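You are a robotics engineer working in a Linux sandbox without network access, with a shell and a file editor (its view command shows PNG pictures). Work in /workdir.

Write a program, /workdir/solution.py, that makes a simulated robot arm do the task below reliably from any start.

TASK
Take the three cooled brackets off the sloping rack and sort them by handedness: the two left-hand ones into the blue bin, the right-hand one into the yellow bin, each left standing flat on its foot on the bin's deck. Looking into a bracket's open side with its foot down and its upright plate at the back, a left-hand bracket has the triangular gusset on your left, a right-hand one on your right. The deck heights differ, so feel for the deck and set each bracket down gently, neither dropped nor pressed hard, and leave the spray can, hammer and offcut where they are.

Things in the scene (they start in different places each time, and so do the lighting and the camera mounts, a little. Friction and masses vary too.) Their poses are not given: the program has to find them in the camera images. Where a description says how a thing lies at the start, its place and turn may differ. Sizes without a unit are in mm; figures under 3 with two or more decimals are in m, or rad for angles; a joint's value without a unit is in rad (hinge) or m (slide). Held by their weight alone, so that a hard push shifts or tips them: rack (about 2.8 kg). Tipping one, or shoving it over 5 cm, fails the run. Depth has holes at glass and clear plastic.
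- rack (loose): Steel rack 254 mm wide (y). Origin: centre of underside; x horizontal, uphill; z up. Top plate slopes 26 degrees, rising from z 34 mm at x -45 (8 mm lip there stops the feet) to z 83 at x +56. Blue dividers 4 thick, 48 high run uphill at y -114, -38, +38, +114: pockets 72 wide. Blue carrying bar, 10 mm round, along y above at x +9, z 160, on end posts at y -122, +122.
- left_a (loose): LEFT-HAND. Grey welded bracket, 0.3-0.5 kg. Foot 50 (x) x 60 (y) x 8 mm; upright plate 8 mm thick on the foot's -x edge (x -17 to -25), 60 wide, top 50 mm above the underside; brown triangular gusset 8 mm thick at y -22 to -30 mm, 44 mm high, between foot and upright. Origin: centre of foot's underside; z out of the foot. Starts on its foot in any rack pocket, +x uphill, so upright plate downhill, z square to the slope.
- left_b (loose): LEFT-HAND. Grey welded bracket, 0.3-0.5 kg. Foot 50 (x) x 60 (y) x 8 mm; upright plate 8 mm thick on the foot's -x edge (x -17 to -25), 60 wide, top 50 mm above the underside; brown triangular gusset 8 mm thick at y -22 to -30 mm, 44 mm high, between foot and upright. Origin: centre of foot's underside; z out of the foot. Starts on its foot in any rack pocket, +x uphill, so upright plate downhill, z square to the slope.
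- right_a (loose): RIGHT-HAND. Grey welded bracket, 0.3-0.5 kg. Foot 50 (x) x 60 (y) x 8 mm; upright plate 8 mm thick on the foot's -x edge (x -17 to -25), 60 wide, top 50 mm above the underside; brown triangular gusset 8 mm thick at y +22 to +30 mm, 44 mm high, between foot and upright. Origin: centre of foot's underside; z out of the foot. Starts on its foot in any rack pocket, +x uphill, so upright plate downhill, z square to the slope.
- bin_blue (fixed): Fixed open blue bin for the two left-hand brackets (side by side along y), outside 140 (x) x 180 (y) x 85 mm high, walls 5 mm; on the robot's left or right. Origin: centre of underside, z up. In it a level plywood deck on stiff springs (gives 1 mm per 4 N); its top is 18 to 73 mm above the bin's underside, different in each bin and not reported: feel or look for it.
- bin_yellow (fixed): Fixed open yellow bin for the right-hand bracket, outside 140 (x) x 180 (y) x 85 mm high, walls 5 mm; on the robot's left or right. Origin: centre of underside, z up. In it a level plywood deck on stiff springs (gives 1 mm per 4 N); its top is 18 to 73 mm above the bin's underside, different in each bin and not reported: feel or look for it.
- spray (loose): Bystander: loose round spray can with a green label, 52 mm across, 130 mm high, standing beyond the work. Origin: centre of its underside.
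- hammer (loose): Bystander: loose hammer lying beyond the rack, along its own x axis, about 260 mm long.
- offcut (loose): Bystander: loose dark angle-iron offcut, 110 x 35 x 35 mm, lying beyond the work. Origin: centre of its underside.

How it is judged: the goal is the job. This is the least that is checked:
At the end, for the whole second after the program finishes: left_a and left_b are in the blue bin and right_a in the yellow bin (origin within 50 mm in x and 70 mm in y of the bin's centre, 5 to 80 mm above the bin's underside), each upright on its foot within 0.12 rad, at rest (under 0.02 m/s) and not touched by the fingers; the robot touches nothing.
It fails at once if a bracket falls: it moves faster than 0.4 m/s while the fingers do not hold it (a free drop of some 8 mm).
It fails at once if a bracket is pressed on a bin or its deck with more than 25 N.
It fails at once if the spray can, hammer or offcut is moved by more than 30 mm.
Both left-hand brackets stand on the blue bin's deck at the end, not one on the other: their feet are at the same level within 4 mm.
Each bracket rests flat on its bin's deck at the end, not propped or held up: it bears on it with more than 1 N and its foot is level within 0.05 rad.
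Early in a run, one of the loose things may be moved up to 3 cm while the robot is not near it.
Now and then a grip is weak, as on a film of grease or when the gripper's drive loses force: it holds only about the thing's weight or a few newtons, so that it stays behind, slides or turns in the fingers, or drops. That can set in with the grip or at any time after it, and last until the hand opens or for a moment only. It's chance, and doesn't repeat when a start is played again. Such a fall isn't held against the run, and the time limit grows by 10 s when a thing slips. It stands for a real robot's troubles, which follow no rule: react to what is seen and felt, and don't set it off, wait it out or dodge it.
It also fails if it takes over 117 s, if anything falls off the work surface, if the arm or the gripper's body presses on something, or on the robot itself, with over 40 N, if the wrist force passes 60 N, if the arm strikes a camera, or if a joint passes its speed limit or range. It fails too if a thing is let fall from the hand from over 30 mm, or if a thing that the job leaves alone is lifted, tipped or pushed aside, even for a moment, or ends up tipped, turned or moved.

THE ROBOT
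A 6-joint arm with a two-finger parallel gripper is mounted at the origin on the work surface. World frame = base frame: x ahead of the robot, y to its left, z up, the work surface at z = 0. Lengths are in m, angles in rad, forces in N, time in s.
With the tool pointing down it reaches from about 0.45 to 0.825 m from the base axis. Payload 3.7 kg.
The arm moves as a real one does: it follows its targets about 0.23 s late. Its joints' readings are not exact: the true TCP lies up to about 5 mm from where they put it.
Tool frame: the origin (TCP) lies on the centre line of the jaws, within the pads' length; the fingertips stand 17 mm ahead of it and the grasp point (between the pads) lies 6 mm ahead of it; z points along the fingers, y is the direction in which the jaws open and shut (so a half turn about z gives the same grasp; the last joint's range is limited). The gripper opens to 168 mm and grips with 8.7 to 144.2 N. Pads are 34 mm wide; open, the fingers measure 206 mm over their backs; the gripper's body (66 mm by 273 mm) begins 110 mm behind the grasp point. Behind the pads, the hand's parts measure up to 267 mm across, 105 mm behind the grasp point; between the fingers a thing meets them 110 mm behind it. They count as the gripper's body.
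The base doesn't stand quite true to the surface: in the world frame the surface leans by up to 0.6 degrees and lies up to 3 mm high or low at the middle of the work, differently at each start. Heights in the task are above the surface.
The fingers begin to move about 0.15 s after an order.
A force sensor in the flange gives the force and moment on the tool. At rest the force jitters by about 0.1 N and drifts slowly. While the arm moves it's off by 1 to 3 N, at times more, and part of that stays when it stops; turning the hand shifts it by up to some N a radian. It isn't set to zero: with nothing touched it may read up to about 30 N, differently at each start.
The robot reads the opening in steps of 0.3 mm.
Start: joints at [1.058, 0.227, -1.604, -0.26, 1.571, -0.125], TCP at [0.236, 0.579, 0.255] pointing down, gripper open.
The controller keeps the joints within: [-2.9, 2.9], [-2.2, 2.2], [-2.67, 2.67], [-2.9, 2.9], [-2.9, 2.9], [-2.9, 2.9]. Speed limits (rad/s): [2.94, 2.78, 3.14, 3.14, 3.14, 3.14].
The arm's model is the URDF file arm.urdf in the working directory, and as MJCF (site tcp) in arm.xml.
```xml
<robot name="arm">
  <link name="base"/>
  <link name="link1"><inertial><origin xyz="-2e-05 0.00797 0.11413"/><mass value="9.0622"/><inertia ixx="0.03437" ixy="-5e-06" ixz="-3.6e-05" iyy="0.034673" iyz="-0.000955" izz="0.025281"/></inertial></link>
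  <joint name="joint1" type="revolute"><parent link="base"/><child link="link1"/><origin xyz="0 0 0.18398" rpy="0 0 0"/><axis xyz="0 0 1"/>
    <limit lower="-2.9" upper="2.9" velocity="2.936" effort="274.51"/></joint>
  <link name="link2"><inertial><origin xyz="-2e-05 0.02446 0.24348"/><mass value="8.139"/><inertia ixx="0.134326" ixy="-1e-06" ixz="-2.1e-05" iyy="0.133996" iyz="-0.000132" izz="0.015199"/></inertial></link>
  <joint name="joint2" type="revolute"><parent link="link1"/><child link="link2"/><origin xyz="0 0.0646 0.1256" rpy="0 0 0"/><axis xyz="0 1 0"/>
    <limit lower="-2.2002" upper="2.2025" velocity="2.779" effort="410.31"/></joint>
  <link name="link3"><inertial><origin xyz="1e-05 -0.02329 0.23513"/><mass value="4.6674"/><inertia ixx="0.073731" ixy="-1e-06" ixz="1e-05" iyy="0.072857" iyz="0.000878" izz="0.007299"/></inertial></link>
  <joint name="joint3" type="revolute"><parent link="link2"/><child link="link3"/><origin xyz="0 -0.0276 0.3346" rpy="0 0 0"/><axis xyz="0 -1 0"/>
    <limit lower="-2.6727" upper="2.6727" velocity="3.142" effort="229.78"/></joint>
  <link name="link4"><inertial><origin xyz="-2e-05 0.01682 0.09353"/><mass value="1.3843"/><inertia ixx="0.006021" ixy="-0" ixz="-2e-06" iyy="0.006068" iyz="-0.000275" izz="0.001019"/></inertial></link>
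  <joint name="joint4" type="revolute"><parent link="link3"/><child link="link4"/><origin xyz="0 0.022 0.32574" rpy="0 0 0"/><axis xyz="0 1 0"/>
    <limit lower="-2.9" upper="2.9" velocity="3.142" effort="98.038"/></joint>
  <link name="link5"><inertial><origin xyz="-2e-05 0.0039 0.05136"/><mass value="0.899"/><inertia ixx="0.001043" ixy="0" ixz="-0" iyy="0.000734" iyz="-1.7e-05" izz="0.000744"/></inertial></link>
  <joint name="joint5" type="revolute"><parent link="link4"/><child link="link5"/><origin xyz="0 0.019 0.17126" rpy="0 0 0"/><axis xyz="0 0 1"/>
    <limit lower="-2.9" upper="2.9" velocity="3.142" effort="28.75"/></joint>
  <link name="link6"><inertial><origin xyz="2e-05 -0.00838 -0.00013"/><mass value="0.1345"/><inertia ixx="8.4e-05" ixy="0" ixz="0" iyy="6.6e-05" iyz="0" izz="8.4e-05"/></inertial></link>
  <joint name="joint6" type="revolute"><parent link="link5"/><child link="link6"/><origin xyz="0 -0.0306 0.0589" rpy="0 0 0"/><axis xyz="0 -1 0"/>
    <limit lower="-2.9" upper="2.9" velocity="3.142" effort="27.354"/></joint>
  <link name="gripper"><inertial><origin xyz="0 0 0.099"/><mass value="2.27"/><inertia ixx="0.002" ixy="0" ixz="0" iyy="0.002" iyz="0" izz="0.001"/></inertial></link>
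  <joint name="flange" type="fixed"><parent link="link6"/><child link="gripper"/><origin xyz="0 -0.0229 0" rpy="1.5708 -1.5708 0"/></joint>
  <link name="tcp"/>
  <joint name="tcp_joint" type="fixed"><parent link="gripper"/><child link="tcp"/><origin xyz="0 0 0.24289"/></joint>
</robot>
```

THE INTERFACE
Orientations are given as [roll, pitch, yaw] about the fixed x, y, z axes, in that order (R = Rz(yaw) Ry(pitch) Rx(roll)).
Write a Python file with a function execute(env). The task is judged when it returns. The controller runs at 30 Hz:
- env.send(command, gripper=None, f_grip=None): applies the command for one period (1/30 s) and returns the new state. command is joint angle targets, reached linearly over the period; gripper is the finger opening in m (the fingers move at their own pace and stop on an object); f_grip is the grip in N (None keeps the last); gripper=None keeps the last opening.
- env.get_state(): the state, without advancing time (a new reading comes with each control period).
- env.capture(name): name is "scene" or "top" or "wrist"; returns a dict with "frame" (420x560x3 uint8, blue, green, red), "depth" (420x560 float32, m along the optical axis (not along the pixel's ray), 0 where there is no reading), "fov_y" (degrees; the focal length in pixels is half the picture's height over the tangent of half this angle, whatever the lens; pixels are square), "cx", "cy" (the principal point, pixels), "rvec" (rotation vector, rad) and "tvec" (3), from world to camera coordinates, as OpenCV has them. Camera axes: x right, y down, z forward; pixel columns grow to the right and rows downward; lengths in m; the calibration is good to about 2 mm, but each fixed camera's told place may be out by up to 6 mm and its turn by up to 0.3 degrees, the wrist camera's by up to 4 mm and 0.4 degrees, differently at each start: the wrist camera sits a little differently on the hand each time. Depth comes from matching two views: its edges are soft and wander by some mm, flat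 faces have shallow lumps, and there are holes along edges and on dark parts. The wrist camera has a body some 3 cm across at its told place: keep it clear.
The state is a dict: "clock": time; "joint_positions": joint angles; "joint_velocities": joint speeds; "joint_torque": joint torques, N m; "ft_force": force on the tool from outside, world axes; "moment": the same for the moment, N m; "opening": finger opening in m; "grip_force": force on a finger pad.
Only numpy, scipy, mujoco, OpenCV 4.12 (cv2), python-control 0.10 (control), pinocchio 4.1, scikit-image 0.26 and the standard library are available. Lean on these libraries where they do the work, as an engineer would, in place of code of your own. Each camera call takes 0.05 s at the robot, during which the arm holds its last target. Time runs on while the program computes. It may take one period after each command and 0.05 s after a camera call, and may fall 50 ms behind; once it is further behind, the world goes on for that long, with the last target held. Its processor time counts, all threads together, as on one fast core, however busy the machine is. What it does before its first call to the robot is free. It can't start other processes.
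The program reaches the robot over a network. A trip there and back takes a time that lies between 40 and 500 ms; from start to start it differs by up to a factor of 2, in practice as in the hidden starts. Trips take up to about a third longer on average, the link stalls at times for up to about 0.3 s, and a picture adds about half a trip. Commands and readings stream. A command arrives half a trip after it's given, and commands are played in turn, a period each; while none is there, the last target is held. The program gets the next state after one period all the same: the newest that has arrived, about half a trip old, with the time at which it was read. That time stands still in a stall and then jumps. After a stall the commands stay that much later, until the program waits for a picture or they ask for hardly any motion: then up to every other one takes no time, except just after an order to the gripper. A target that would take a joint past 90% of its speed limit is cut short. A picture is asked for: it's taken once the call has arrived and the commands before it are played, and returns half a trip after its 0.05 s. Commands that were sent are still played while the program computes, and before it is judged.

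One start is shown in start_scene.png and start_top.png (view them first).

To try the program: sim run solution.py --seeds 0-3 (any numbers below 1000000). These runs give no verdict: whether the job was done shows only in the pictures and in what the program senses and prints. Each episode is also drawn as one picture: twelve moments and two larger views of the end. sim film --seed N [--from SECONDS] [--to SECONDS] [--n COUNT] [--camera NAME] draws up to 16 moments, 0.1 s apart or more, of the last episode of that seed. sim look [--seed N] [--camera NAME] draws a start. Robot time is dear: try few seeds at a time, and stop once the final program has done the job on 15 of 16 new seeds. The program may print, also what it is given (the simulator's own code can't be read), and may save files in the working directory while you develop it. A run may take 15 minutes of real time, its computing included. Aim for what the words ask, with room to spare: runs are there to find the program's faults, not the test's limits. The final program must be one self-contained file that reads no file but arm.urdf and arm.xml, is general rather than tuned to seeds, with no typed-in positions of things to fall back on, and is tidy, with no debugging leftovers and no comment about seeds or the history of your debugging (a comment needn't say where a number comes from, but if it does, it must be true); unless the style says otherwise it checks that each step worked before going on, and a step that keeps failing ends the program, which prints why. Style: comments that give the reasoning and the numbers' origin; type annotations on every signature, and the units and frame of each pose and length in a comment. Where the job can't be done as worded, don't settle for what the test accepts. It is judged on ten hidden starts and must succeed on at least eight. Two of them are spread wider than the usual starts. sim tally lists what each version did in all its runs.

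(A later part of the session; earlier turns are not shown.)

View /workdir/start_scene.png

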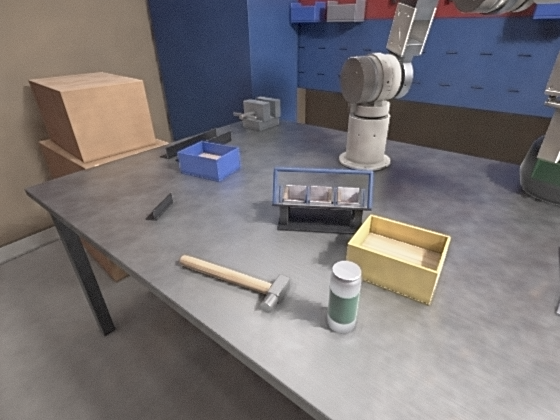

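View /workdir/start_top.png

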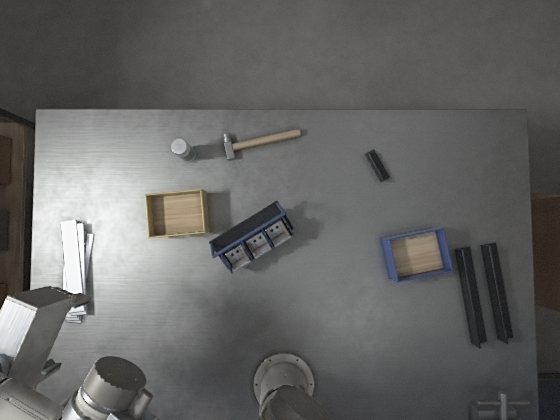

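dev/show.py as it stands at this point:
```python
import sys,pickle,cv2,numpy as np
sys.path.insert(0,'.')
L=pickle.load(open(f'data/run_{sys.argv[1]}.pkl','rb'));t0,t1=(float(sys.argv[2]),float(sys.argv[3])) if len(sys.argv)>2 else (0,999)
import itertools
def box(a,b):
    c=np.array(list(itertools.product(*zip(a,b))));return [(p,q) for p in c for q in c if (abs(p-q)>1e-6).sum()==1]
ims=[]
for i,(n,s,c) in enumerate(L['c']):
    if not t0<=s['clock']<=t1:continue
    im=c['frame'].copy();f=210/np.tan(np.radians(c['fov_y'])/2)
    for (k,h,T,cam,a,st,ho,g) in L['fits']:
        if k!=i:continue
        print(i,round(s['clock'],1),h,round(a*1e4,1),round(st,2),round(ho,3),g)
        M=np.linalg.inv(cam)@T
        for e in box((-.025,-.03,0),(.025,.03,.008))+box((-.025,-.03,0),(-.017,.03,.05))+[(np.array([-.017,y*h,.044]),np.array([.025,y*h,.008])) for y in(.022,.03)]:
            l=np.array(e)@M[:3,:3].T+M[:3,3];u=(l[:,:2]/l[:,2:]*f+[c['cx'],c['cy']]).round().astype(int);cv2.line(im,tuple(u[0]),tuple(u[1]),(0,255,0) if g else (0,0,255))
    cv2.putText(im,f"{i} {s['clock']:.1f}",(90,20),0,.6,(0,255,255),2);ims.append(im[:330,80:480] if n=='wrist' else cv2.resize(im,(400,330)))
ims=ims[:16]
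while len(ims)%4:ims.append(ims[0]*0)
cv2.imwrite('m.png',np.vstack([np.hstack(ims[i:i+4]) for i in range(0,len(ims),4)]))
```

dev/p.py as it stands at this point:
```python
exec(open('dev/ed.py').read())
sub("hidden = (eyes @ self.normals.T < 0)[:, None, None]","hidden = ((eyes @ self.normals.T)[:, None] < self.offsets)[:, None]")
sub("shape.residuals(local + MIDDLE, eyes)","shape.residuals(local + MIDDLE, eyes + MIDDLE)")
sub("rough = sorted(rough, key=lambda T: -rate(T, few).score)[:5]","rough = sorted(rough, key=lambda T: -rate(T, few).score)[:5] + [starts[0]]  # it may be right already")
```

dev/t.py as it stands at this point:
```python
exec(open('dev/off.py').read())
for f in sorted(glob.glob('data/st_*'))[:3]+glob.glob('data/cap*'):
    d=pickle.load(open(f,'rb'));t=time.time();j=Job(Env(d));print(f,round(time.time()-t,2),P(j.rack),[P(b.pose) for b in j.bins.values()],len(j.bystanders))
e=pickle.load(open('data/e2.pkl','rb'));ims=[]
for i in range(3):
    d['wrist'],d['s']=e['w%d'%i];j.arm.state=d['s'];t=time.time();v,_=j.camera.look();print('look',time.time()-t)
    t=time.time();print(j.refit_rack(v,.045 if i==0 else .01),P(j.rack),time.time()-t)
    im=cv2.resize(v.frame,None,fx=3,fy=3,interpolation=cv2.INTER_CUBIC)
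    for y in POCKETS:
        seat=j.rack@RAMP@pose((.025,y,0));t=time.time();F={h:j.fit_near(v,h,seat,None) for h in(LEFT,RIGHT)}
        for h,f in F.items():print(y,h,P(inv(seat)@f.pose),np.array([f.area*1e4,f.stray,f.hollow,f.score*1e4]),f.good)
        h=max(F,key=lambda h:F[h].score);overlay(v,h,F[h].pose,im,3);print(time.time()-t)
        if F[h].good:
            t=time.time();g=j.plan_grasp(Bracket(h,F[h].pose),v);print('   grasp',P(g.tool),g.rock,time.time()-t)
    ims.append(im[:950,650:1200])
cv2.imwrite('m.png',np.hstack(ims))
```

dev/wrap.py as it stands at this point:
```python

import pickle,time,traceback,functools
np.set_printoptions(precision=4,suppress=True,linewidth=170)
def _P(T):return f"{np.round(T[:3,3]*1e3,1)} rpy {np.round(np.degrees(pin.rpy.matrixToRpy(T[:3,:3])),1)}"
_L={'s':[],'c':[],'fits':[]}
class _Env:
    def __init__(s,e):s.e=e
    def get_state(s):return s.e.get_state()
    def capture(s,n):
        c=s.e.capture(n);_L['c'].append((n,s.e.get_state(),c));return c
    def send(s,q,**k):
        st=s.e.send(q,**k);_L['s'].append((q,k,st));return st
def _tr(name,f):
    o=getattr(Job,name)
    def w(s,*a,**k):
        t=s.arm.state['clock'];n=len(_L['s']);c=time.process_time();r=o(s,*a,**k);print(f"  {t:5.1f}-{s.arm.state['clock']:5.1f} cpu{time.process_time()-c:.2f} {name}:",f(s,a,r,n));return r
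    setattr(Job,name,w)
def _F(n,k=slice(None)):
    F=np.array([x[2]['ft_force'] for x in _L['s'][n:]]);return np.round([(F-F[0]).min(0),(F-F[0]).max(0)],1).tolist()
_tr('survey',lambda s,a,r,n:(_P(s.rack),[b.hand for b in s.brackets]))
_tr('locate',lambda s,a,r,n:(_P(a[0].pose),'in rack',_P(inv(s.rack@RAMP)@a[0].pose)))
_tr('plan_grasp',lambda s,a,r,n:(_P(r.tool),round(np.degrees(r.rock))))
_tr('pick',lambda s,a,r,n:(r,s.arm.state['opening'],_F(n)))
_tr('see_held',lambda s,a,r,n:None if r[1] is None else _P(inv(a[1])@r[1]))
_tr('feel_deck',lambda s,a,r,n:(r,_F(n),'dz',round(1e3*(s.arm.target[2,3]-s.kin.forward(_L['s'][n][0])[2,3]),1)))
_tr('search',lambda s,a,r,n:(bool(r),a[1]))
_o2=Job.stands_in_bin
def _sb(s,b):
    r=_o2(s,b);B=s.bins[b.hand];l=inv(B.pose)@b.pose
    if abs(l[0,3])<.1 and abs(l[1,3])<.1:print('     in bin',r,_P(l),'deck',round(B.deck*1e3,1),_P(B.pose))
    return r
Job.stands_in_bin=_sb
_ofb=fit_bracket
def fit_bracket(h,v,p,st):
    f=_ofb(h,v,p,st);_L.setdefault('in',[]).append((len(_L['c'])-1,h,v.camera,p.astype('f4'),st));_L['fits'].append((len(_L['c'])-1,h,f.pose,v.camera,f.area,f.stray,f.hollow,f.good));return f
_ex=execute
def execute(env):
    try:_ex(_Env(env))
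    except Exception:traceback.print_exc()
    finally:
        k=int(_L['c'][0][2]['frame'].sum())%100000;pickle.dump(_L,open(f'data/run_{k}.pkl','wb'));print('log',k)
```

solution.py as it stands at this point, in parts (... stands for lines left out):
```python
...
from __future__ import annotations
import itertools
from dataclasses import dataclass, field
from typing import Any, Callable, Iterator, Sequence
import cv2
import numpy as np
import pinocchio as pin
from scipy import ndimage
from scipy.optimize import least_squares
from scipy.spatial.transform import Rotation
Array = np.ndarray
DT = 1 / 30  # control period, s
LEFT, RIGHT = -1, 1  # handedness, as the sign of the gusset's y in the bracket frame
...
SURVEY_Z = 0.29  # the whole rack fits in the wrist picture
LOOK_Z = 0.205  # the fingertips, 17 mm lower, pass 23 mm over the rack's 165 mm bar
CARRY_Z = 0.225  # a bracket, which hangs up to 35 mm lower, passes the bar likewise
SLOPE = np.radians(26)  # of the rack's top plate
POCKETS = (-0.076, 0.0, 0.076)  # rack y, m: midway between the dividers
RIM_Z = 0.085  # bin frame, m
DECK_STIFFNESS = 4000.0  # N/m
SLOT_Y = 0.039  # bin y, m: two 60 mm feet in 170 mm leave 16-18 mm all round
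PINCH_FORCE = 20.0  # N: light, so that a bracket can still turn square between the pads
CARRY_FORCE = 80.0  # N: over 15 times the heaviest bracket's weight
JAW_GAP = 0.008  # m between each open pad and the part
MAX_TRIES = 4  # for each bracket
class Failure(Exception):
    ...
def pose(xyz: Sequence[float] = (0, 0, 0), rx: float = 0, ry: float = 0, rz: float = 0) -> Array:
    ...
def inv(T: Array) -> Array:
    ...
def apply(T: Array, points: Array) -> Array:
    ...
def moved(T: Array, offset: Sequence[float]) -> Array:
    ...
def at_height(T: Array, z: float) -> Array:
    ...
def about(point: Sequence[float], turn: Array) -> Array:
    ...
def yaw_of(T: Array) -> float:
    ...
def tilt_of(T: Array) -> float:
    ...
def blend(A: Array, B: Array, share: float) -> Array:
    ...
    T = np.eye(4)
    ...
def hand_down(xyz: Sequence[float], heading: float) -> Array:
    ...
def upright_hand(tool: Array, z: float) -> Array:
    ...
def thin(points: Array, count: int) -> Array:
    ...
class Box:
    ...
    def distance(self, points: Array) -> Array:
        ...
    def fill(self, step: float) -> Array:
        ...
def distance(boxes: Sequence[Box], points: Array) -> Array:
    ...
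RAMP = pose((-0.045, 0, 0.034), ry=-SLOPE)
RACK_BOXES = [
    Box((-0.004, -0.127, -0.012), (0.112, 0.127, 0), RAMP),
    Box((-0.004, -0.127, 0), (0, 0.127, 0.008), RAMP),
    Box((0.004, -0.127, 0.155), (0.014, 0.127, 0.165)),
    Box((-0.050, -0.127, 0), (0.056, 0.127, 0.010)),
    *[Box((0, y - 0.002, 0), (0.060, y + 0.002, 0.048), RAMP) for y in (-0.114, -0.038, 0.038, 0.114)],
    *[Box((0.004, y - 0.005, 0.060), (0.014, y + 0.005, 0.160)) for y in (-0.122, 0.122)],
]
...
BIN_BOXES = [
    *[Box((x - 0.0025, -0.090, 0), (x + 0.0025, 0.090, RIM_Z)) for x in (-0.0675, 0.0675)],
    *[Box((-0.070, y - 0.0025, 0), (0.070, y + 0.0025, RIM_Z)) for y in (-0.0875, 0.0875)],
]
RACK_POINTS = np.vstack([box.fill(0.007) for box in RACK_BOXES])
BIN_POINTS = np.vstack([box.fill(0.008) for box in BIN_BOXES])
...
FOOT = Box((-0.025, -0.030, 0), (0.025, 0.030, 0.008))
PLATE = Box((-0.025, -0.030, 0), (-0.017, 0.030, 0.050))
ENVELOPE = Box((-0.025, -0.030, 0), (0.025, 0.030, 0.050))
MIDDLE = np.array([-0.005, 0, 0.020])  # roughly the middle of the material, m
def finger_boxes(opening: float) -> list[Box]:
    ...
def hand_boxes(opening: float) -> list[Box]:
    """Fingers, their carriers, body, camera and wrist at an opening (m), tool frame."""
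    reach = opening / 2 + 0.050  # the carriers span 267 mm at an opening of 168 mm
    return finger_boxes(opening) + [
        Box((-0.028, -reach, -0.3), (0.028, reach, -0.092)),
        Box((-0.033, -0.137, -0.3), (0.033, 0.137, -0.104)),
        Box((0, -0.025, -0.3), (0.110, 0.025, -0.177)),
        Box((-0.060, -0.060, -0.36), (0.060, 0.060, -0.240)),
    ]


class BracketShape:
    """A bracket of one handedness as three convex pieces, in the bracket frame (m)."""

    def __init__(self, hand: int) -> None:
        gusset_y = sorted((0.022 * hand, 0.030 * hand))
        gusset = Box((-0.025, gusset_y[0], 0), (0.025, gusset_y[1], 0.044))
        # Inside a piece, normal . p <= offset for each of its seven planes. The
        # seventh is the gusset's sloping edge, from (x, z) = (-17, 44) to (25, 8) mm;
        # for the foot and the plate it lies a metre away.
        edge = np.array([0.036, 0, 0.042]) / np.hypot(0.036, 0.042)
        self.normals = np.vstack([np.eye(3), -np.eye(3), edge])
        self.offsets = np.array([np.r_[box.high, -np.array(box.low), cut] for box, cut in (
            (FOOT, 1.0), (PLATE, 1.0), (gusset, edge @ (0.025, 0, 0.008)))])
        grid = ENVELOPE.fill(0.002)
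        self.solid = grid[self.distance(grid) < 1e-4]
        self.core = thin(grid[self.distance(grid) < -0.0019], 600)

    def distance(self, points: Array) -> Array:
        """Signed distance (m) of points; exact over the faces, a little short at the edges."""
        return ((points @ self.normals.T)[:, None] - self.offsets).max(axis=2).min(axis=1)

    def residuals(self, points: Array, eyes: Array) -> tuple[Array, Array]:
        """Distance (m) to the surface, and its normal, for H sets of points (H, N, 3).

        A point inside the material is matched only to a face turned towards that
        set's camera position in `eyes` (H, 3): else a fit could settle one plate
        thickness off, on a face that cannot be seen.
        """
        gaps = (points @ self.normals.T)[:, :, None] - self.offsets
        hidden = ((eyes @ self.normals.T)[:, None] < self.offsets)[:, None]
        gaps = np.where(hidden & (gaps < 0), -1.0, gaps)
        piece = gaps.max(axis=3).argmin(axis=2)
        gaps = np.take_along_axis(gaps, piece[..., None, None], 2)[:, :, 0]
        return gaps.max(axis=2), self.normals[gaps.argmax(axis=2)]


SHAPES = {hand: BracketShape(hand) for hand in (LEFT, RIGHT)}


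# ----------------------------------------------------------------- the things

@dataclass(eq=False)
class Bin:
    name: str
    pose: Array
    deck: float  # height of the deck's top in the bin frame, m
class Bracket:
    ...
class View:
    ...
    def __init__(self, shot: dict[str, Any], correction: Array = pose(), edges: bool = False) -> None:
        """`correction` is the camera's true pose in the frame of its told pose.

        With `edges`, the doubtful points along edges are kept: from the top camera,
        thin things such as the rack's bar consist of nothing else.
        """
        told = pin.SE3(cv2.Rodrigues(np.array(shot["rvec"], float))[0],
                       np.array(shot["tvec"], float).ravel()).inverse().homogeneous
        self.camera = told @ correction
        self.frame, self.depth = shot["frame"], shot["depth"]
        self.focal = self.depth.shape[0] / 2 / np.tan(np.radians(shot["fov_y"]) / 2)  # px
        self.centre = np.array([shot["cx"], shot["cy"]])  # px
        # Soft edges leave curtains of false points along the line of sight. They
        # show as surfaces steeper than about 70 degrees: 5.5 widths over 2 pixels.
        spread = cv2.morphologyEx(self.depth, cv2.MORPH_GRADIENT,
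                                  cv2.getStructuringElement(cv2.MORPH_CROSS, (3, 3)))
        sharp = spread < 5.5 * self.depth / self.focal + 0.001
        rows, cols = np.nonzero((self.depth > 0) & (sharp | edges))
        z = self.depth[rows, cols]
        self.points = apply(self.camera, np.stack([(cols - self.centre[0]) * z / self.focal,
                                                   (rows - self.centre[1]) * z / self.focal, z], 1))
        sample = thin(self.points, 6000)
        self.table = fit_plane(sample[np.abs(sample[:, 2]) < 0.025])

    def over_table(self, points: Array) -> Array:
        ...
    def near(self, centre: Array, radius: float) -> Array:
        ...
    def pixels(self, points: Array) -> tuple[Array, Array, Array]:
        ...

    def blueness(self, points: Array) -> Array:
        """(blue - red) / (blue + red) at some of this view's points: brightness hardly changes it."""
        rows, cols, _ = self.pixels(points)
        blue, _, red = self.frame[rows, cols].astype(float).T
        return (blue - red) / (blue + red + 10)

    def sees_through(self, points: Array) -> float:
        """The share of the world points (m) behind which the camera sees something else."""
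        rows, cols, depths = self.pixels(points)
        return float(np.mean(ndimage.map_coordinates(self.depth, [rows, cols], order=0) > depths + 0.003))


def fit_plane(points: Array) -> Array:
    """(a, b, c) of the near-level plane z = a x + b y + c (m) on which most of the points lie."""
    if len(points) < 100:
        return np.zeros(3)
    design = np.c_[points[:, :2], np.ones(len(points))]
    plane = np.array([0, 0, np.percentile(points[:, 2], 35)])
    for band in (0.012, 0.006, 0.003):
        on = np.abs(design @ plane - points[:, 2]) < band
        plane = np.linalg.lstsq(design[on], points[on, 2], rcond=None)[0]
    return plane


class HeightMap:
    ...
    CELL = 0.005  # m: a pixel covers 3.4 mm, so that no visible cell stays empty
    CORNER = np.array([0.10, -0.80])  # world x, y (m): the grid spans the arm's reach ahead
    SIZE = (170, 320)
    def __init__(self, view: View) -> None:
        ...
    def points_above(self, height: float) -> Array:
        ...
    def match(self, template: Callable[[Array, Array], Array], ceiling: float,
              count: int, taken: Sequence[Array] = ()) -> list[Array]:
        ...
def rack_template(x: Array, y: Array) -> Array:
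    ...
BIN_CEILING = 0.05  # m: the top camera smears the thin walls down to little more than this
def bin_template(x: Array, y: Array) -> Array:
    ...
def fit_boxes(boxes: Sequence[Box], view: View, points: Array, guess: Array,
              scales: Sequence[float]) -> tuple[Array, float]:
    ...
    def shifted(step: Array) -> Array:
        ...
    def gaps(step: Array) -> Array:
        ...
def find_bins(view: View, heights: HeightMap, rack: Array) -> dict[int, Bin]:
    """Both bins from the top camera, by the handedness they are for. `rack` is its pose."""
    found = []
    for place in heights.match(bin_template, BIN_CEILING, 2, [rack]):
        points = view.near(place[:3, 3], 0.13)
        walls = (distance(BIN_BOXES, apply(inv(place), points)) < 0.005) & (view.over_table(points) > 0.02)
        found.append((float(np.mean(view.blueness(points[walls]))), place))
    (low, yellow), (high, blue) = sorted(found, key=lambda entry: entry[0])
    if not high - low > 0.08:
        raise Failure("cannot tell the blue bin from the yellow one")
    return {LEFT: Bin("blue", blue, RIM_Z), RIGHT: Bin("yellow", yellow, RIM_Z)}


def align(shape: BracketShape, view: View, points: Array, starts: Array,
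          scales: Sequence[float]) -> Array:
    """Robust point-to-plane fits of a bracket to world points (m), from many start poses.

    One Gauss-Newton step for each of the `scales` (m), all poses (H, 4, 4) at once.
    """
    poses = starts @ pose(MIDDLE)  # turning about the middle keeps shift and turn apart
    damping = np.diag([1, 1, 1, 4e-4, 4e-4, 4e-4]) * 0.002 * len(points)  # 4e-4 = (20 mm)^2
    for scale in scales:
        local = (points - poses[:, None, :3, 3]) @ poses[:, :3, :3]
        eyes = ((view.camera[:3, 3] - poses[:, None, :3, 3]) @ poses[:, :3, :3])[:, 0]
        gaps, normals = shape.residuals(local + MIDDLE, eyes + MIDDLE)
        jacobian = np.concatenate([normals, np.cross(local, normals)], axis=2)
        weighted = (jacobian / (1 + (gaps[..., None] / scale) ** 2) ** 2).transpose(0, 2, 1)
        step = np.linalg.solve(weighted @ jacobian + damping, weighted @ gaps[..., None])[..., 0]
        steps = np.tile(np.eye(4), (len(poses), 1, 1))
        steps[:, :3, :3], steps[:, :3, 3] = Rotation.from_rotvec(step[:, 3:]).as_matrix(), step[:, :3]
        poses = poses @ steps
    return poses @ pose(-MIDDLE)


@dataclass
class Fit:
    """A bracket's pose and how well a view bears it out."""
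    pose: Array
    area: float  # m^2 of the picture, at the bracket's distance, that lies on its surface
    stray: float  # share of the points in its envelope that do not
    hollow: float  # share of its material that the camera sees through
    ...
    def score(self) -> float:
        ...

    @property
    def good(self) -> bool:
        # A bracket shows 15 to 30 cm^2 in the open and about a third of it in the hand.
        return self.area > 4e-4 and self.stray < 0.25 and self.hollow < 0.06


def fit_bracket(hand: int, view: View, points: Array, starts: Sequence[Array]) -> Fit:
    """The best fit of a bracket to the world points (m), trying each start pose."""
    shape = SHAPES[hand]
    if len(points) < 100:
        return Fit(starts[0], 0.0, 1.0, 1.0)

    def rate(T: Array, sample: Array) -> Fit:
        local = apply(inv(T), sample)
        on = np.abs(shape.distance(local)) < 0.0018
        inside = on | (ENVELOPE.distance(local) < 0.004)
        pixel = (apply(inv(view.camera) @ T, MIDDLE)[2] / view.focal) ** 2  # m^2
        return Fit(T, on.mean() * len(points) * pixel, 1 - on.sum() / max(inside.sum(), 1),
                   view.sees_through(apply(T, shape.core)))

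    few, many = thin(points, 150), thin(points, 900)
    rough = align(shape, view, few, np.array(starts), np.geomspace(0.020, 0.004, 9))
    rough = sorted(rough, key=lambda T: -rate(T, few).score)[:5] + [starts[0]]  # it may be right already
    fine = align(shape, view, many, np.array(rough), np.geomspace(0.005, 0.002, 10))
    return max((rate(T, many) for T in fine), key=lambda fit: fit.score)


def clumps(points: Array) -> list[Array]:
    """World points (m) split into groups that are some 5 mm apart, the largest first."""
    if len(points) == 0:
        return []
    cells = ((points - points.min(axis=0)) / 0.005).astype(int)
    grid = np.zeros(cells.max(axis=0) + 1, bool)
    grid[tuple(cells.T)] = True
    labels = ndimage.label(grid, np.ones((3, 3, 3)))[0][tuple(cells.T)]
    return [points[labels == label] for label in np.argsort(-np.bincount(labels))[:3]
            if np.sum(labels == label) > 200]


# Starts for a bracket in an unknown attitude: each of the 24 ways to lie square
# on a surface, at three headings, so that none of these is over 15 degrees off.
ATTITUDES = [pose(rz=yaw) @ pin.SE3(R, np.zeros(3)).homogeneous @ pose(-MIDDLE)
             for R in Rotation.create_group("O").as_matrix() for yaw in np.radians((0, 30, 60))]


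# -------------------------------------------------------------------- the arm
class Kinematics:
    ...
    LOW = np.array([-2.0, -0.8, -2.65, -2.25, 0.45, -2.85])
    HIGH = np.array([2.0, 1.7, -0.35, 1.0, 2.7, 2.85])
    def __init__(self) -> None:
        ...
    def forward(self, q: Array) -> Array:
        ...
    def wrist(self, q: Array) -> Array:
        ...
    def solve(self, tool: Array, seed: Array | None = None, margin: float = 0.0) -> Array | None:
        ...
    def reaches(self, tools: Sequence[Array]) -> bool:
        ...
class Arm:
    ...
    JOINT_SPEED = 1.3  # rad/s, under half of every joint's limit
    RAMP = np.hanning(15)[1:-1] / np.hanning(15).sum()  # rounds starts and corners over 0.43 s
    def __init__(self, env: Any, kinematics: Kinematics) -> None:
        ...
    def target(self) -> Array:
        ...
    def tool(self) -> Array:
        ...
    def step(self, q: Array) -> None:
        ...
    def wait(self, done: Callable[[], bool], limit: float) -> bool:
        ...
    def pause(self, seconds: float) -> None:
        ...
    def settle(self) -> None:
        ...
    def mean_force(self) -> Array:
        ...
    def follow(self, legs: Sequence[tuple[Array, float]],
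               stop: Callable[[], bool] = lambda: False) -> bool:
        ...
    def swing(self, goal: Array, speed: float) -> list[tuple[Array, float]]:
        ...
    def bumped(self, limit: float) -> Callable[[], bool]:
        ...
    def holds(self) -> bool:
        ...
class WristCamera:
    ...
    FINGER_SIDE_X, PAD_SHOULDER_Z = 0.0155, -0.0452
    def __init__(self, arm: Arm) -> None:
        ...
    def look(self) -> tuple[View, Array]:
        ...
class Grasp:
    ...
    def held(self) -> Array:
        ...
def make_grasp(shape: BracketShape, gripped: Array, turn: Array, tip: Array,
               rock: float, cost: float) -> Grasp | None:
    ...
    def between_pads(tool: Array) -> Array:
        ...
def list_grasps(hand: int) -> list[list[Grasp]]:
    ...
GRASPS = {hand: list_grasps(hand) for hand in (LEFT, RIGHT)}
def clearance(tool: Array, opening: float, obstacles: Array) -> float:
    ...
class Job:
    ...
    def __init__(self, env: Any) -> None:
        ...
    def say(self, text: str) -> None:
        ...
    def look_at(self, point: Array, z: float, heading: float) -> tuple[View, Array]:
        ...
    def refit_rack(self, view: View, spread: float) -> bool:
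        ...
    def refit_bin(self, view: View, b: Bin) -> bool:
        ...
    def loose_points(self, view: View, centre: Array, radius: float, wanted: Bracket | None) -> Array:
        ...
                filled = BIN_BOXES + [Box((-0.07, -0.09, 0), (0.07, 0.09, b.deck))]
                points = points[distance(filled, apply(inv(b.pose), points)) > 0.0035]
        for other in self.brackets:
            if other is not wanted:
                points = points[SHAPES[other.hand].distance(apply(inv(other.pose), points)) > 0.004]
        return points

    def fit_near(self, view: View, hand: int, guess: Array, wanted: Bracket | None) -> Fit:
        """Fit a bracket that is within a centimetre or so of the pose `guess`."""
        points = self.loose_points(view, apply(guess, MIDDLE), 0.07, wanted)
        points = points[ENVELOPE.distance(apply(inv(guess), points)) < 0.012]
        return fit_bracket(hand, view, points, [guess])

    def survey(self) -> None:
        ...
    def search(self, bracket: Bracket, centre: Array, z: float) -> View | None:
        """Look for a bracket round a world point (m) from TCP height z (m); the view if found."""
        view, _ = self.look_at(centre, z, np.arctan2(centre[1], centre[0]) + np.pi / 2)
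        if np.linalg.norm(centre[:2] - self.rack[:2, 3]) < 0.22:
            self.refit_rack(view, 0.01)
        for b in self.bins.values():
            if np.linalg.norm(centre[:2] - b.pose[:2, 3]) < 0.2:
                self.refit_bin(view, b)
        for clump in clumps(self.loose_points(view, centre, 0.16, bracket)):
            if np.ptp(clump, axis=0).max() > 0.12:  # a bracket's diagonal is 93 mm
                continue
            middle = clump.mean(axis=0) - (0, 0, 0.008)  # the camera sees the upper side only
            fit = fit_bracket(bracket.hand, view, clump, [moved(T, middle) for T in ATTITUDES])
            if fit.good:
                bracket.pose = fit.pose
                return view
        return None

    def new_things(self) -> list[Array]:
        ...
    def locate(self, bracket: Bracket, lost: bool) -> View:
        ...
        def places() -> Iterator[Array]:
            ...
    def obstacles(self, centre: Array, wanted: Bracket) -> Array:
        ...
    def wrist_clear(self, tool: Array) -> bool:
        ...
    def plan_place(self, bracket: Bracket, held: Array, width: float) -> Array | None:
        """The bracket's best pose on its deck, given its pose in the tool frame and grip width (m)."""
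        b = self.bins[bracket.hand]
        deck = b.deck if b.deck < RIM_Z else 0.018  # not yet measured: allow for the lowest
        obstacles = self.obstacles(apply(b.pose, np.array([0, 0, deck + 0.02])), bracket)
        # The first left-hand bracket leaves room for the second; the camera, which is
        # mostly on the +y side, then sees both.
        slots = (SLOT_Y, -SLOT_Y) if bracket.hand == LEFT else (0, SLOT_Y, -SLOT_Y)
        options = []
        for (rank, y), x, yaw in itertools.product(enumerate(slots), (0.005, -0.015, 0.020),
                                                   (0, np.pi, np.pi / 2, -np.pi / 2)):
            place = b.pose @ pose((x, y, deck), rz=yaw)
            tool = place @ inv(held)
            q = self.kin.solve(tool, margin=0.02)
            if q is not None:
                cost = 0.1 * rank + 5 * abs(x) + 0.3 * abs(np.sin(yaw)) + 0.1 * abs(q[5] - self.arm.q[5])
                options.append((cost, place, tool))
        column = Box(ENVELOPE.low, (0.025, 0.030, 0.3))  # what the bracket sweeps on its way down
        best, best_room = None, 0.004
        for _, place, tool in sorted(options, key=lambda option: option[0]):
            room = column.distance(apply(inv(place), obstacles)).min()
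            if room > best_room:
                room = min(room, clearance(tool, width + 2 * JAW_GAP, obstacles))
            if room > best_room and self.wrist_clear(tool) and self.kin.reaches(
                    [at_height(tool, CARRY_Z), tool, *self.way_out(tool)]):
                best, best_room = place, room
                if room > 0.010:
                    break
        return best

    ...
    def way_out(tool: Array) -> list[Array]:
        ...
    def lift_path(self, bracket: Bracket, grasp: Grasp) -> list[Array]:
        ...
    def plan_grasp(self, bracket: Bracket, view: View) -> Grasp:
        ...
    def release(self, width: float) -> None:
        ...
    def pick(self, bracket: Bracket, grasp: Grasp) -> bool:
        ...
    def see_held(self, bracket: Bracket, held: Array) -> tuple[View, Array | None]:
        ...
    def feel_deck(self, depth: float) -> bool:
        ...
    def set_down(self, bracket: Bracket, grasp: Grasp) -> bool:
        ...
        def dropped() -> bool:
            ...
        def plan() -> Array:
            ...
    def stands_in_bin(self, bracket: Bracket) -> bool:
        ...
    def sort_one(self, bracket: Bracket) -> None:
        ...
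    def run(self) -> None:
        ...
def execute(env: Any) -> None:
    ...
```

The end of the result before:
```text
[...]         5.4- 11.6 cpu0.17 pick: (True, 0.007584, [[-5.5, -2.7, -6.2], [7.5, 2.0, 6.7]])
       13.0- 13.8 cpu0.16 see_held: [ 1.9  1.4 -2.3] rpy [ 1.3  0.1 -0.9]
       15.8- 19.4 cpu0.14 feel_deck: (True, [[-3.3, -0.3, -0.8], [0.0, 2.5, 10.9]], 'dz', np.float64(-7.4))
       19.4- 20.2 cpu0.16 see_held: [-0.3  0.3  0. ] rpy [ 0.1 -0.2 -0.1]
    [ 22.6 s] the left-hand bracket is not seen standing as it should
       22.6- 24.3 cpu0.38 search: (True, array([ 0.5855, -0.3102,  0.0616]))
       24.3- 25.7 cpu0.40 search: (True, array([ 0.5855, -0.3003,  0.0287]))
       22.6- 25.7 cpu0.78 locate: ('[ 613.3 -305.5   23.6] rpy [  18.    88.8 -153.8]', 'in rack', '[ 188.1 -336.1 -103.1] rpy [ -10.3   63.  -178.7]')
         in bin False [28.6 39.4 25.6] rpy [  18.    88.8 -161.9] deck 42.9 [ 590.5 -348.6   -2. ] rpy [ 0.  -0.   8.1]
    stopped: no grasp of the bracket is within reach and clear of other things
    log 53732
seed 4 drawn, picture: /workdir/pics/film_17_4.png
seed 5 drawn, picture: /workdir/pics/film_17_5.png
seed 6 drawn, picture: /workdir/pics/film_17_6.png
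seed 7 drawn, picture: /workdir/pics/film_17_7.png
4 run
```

```bash
cd /workdir; for k in 11411 19247 76286 53732; do python3 dev/show.py $k 19 30; cp m.png m_$k.png; done; python3 -c "
import cv2,numpy as np
cv2.imwrite('m.png',np.vstack([cv2.imread(f'm_{k}.png') for k in (11411,19247,76286,53732)]))"; rm m_*.png
```

View /workdir/m.png

```text
5 20.9 -1 10.0 0.0 0.003 True
6 23.3 -1 18.4 0.04 0.095 False
7 24.9 -1 20.6 0.09 0.007 True
8 26.4 -1 22.4 0.07 0.003 True
5 21.4 -1 11.6 0.01 0.007 True
6 23.8 -1 22.2 0.03 0.083 False
7 25.8 -1 20.0 0.09 0.013 True
8 27.3 -1 21.4 0.07 0.003 True
5 21.2 -1 11.8 0.02 0.012 True
6 23.5 -1 22.2 0.04 0.06 False
7 25.4 -1 20.0 0.09 0.003 True
8 26.8 -1 21.4 0.06 0.013 True
5 20.2 -1 12.2 0.0 0.0 True
6 22.6 -1 19.7 0.05 0.077 False
7 24.2 -1 21.6 0.09 0.01 True
8 25.6 -1 22.4 0.06 0.0 True
```

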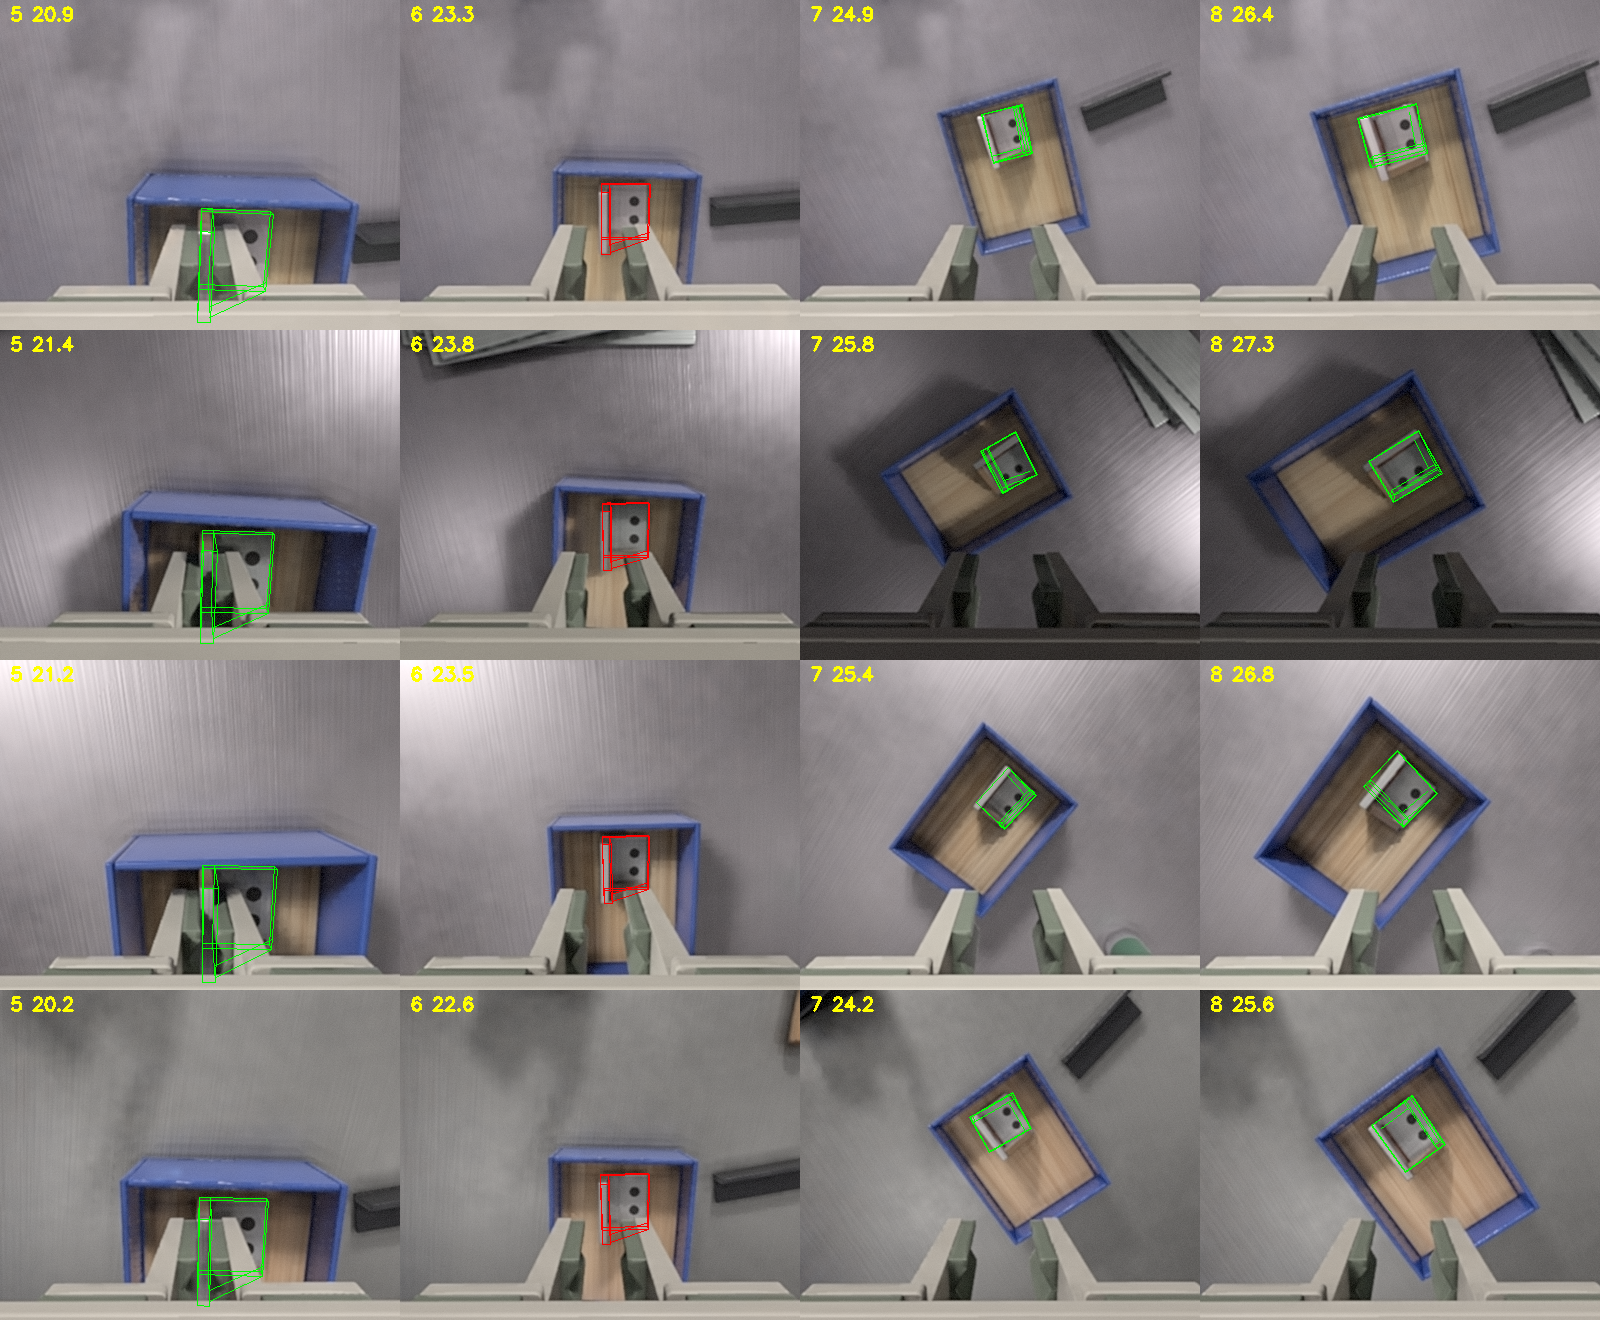

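```bash
cd /workdir; cat > dev/p.py <<'E'
exec(open('dev/ed.py').read())
between("    def sees_through","def fit_plane",'''    def sees_through(self, points: Array) -> Array:
        """For each world point (m), whether the camera sees something else behind it."""
        rows, cols, depths = self.pixels(points)
        seen = ndimage.map_coordinates(self.nearest, [rows, cols], order=0)
        return (seen > depths + 0.003) & (seen < 9)


''')
sub("        sample = thin(self.points, 6000)\n","""        # The least depth (m) within 2 px, as edges wander by that much; 10 where there is none.
        self.nearest = cv2.erode(np.where(self.depth > 0, self.depth, np.float32(10)), np.ones((5, 5)))
        sample = thin(self.points, 6000)
""")
sub("hollow: float  # share of its material that the camera sees through","hollow: float  # share of its material that the camera sees through or that lies under the floor")
sub('''starts: Sequence[Array]) -> Fit:
    """The best fit of a bracket to the world points (m), trying each start pose."""''','''starts: Sequence[Array], floor: float = -1.0) -> Fit:
    """The best fit of a bracket to the world points (m), trying each start pose.

    `floor` is the world height (m) of the table or deck beneath it.
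    """''')
sub('''        return Fit(T, on.mean() * len(points) * pixel, 1 - on.sum() / max(inside.sum(), 1),
                   view.sees_through(apply(T, shape.core)))''','''        core = apply(T, shape.core)
        return Fit(T, on.mean() * len(points) * pixel, 1 - on.sum() / max(inside.sum(), 1),
                   np.mean(view.sees_through(core) | (core[:, 2] < floor - 0.003)))''')
between("def clumps","# Starts for",'''def clumps(points: Array) -> list[Array]:
    """World points (m) split into groups that lie over 1 cm apart in plan, the largest first."""
    if len(points) == 0:
        return []
    cells = ((points - points.min(axis=0))[:, :2] / 0.003).astype(int)
    counts = np.zeros(cells.max(axis=0) + 1, int)
    np.add.at(counts, tuple(cells.T), 1)
    # A 3 mm cell holds some 8 points; fewer than 3 are specks along edges.
    labels = ndimage.label(ndimage.maximum_filter(counts >= 3, 4))[0][tuple(cells.T)]
    return [points[labels == label] for label in np.argsort(-np.bincount(labels))[:4]
            if label > 0 and np.sum(labels == label) > 200]


''')
sub("[moved(T, middle) for T in ATTITUDES])","[moved(T, middle) for T in ATTITUDES],\n                              self.floor_under(middle, view))")
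sub("    def fit_near(",'''    def floor_under(self, point: Array, view: View) -> float:
        """World height (m) of the deck or the table beneath a world point (m)."""
        for b in self.bins.values():
            if np.all(np.abs(apply(inv(b.pose), point)[:2]) < (0.055, 0.075)):
                return b.pose[2, 3] + b.deck
        return point[2] - float(view.over_table(point))

    def fit_near(''')
sub('Bin("blue", blue, RIM_Z), RIGHT: Bin("yellow", yellow, RIM_Z)','Bin("blue", blue), RIGHT: Bin("yellow", yellow)')
sub("    deck: float  # height of the deck's top in the bin frame, m","    deck: float = 0.018  # height of the deck's top in the bin frame, m: the lowest until measured")
sub("        deck = b.deck if b.deck < RIM_Z else 0.018  # not yet measured: allow for the lowest\n","")
sub("np.array([0, 0, deck + 0.02])","np.array([0, 0, b.deck + 0.02])")
sub("pose((x, y, deck), rz=yaw)","pose((x, y, b.deck), rz=yaw)")
E
python3 dev/p.py
sed -i "s/def fit_bracket(h,v,p,st):/def fit_bracket(h,v,p,st,*a):/; s/_ofb(h,v,p,st)/_ofb(h,v,p,st,*a)/" dev/wrap.py
cat > dev/t.py <<'E'
exec(open('dev/off.py').read())
for k in (11411,19247,76286,53732):
    L=pickle.load(open(f'data/run_{k}.pkl','rb'))
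    j=Job(Env({'s':L['c'][1][1],'top':L['c'][0][2],'wrist':L['c'][1][2]}))
    for i,h,cam,p,st in L['in']:
        if i>6:continue
        v=View(L['c'][i][2],j.camera.correction);f=fit_bracket(h,v,p.astype(float),st)
        print(i,h,P(inv(st[0])@f.pose),np.array([f.area*1e4,f.stray,f.hollow,f.score*1e4]),f.good)
    for i in (7,8):
        j.arm.env.d['wrist']=L['c'][i][2];j.arm.state=j.arm.env.d['s']=L['c'][i][1];j.look_at=lambda *a:j.camera.look()
        b=Bracket(LEFT,pose());t=time.time();r=j.search(b,apply(j.bins[LEFT].pose,np.array([0,.04,.05])),0);print('search',bool(r),P(inv(j.bins[LEFT].pose)@b.pose),j.bins[LEFT].deck,time.time()-t)
E
OMP_NUM_THREADS=1 python3 dev/t.py
```

```text
import 8.54253077507019 [82, 82]
2 -1 [-1.   0.4  0.7] rpy [-0.7  1.2  1.4] [32.4885  0.0589  0.     30.5753] True
2 1 [-1.  -7.9  0.8] rpy [-3.1  1.3  1. ] [26.0639  0.2418  0.0567 14.1617] True
2 -1 [-1.2 -7.9  0.4] rpy [-0.3  0.4 -0.3] [31.563   0.1298  0.045  21.2874] True
2 1 [-1.1 -3.3  0.5] rpy [ 0.3  0.5 -0.9] [33.9945  0.0633  0.     31.8416] True
2 -1 [-1.2  2.3  0.5] rpy [-0.4  0.3  2. ] [35.4507  0.0701  0.     32.9664] True
2 1 [-1.4  7.2  0.4] rpy [0.3 0.1 1.4] [31.933   0.1427  0.0067 26.4638] True
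3 -1 [ 0.3 -0.2 -0.7] rpy [-0.1 -1.2 -0.4] [34.6752  0.0567  0.     32.7102] True
4 -1 [ 1.3  0.5 -0.2] rpy [ 1.2 -0.3 -2.1] [9.1158 0.01   0.0033 8.8742] True
5 -1 [-0.5  0.   0.1] rpy [-0.1  0.1 -0.2] [10.0198  0.0046  0.      9.9739] True
6 -1 [2.1 0.3 0.7] rpy [-0.4 -0.2  2.4] [18.3617  0.0433  0.0233 15.5167] True
search True [ 2.3 41.9 43.7] rpy [-0.7  0.4  1.5] 0.044097498386270764 0.34602904319763184
search True [ 1.7 41.6 43.8] rpy [-0.9  0.2  1.9] 0.0440936073579251 0.40133190155029297
2 -1 [-2.7  2.3  0.7] rpy [-1.6  0.8 -0.6] [32.1154  0.0756  0.     29.6889] True
2 1 [-3.  -6.4  0.8] rpy [-2.5  1.  -0.1] [25.6464  0.2514  0.065  12.9589] False
2 -1 [-0.5  1.6  0.5] rpy [-0.5  0.3 -0.6] [34.4305  0.0578  0.     32.4412] True
2 1 [-0.4  7.3  0.4] rpy [-0.1  0.2 -1.1] [31.0666  0.1358  0.0467 20.5832] True
2 -1 [0.9 6.9 0.5] rpy [ 1.2  0.1 -1.1] [31.1877  0.2321  0.055  17.3621] True
2 1 [1.1 3.5 0.7] rpy [ 1.  -0.  -1.5] [37.7863  0.0767  0.     34.8893] True
3 -1 [ 1.1  0.5 -0.2] rpy [ 1.5 -0.4  0.9] [33.7145  0.0478  0.     32.1037] True
4 -1 [ 1.6 -0.7  0.3] rpy [ 0.1  0.  -1.3] [10.4775  0.0022  0.     10.4542] True
5 -1 [-0.2  0.4 -0.1] rpy [0.2 0.2 0. ] [11.5672  0.0068  0.     11.4889] True
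6 -1 [ 1.6  0.6 -0.2] rpy [ 0.  -0.5  2. ] [22.2025  0.0344  0.01   20.3659] True
search True [ 3.3 39.7 29.5] rpy [ 0.5 -0.   2.8] 0.029243268156111807 0.36615729331970215
search True [ 2.8 40.6 29.6] rpy [0.4 0.2 3.8] 0.02926812489411234 0.38417744636535645
2 -1 [-0.5 -6.   1.1] rpy [-0.3  0.8  1.1] [33.5638  0.0889  0.     30.5803] True
2 1 [-0.3 -9.9  1. ] rpy [-0.8  0.4  0.6] [28.3408  0.2327  0.0617 15.0401] False
2 -1 [-0.3 -6.7  0.6] rpy [0.4 0.  0.5] [31.508   0.131   0.1017 13.4618] False
2 1 [-0.4 -2.3  0.7] rpy [0.8 0.1 0.1] [34.1229  0.0611  0.     32.0376] True
2 -1 [-0.7  1.   0.7] rpy [-0.7  0.2  0.3] [35.7446  0.0924  0.0017 32.1705] True
2 1 [-0.7  3.9  0.6] rpy [-0.   0.2 -0. ] [32.7494  0.1565  0.035  22.789 ] True
3 -1 [ 0.7  0.8 -0.2] rpy [-0.3 -0.5  1.3] [34.9183  0.0456  0.     33.3276] True
4 -1 [1.3 0.2 0.1] rpy [ 0.6  0.2 -1.4] [11.3596  0.0056  0.0033 11.1082] True
5 -1 [ 0.5  0.7 -0. ] rpy [0.1 0.1 0.9] [11.8259  0.0167  0.     11.6288] True
6 -1 [ 0.6 -0.4 -0.3] rpy [-0.3  0.2  2.1] [22.1586  0.0411  0.0033 20.8935] True
search True [ 6.2 40.4 22.8] rpy [-0.7 -0.5 -1.7] 0.022885574690949144 0.2711045742034912
search True [ 4.8 39.9 22.8] rpy [-0.5  0.5 -0.1] 0.022857148791038645 0.3112771511077881
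2 -1 [ 0.3  0.6 -0.3] rpy [-1.1 -0.8 -0.1] [33.508   0.0644  0.     31.3486] True
2 1 [ 0.3 -7.  -0.2] rpy [-1.9 -0.8 -1.2] [27.3949  0.23    0.06   14.7661] False
2 -1 [ 1.1 -4.5 -0.3] rpy [ 1.2 -0.7 -1.6] [31.7713  0.1293  0.0717 17.7516] False
2 1 [ 1.1 -0.  -0.2] rpy [ 1.4 -0.6 -1.5] [34.9134  0.0567  0.     32.935 ] True
2 -1 [ 1.2  1.8 -0.2] rpy [-1.1 -0.  -0.6] [35.5249  0.0667  0.     33.1566] True
2 1 [ 1.3  6.1 -0.4] rpy [-0.5 -0.  -0.9] [33.1726  0.1126  0.08   17.6622] False
3 -1 [-0.3  0.9  0.2] rpy [0.5 0.3 1.7] [34.24    0.0589  0.     32.2236] True
4 -1 [ 1.9  1.4 -2.3] rpy [ 1.3  0.1 -0.9] [11.2001  0.0033  0.     11.1628] True
5 -1 [-0.3  0.3  0. ] rpy [ 0.1 -0.2 -0.1] [12.1548  0.0033  0.     12.1142] True
6 -1 [ 1.8 -0.5 -0.4] rpy [ 0.2 -0.   2.2] [19.6787  0.0467  0.0033 18.4477] True
search True [ 6.8 39.6 43. ] rpy [-0.2 -0.4  1. ] 0.0428996436544066 0.3058924674987793
search True [ 5.4 38.5 43. ] rpy [-0.2  0.2  3.5] 0.04287718845075065 0.3356971740722656
```

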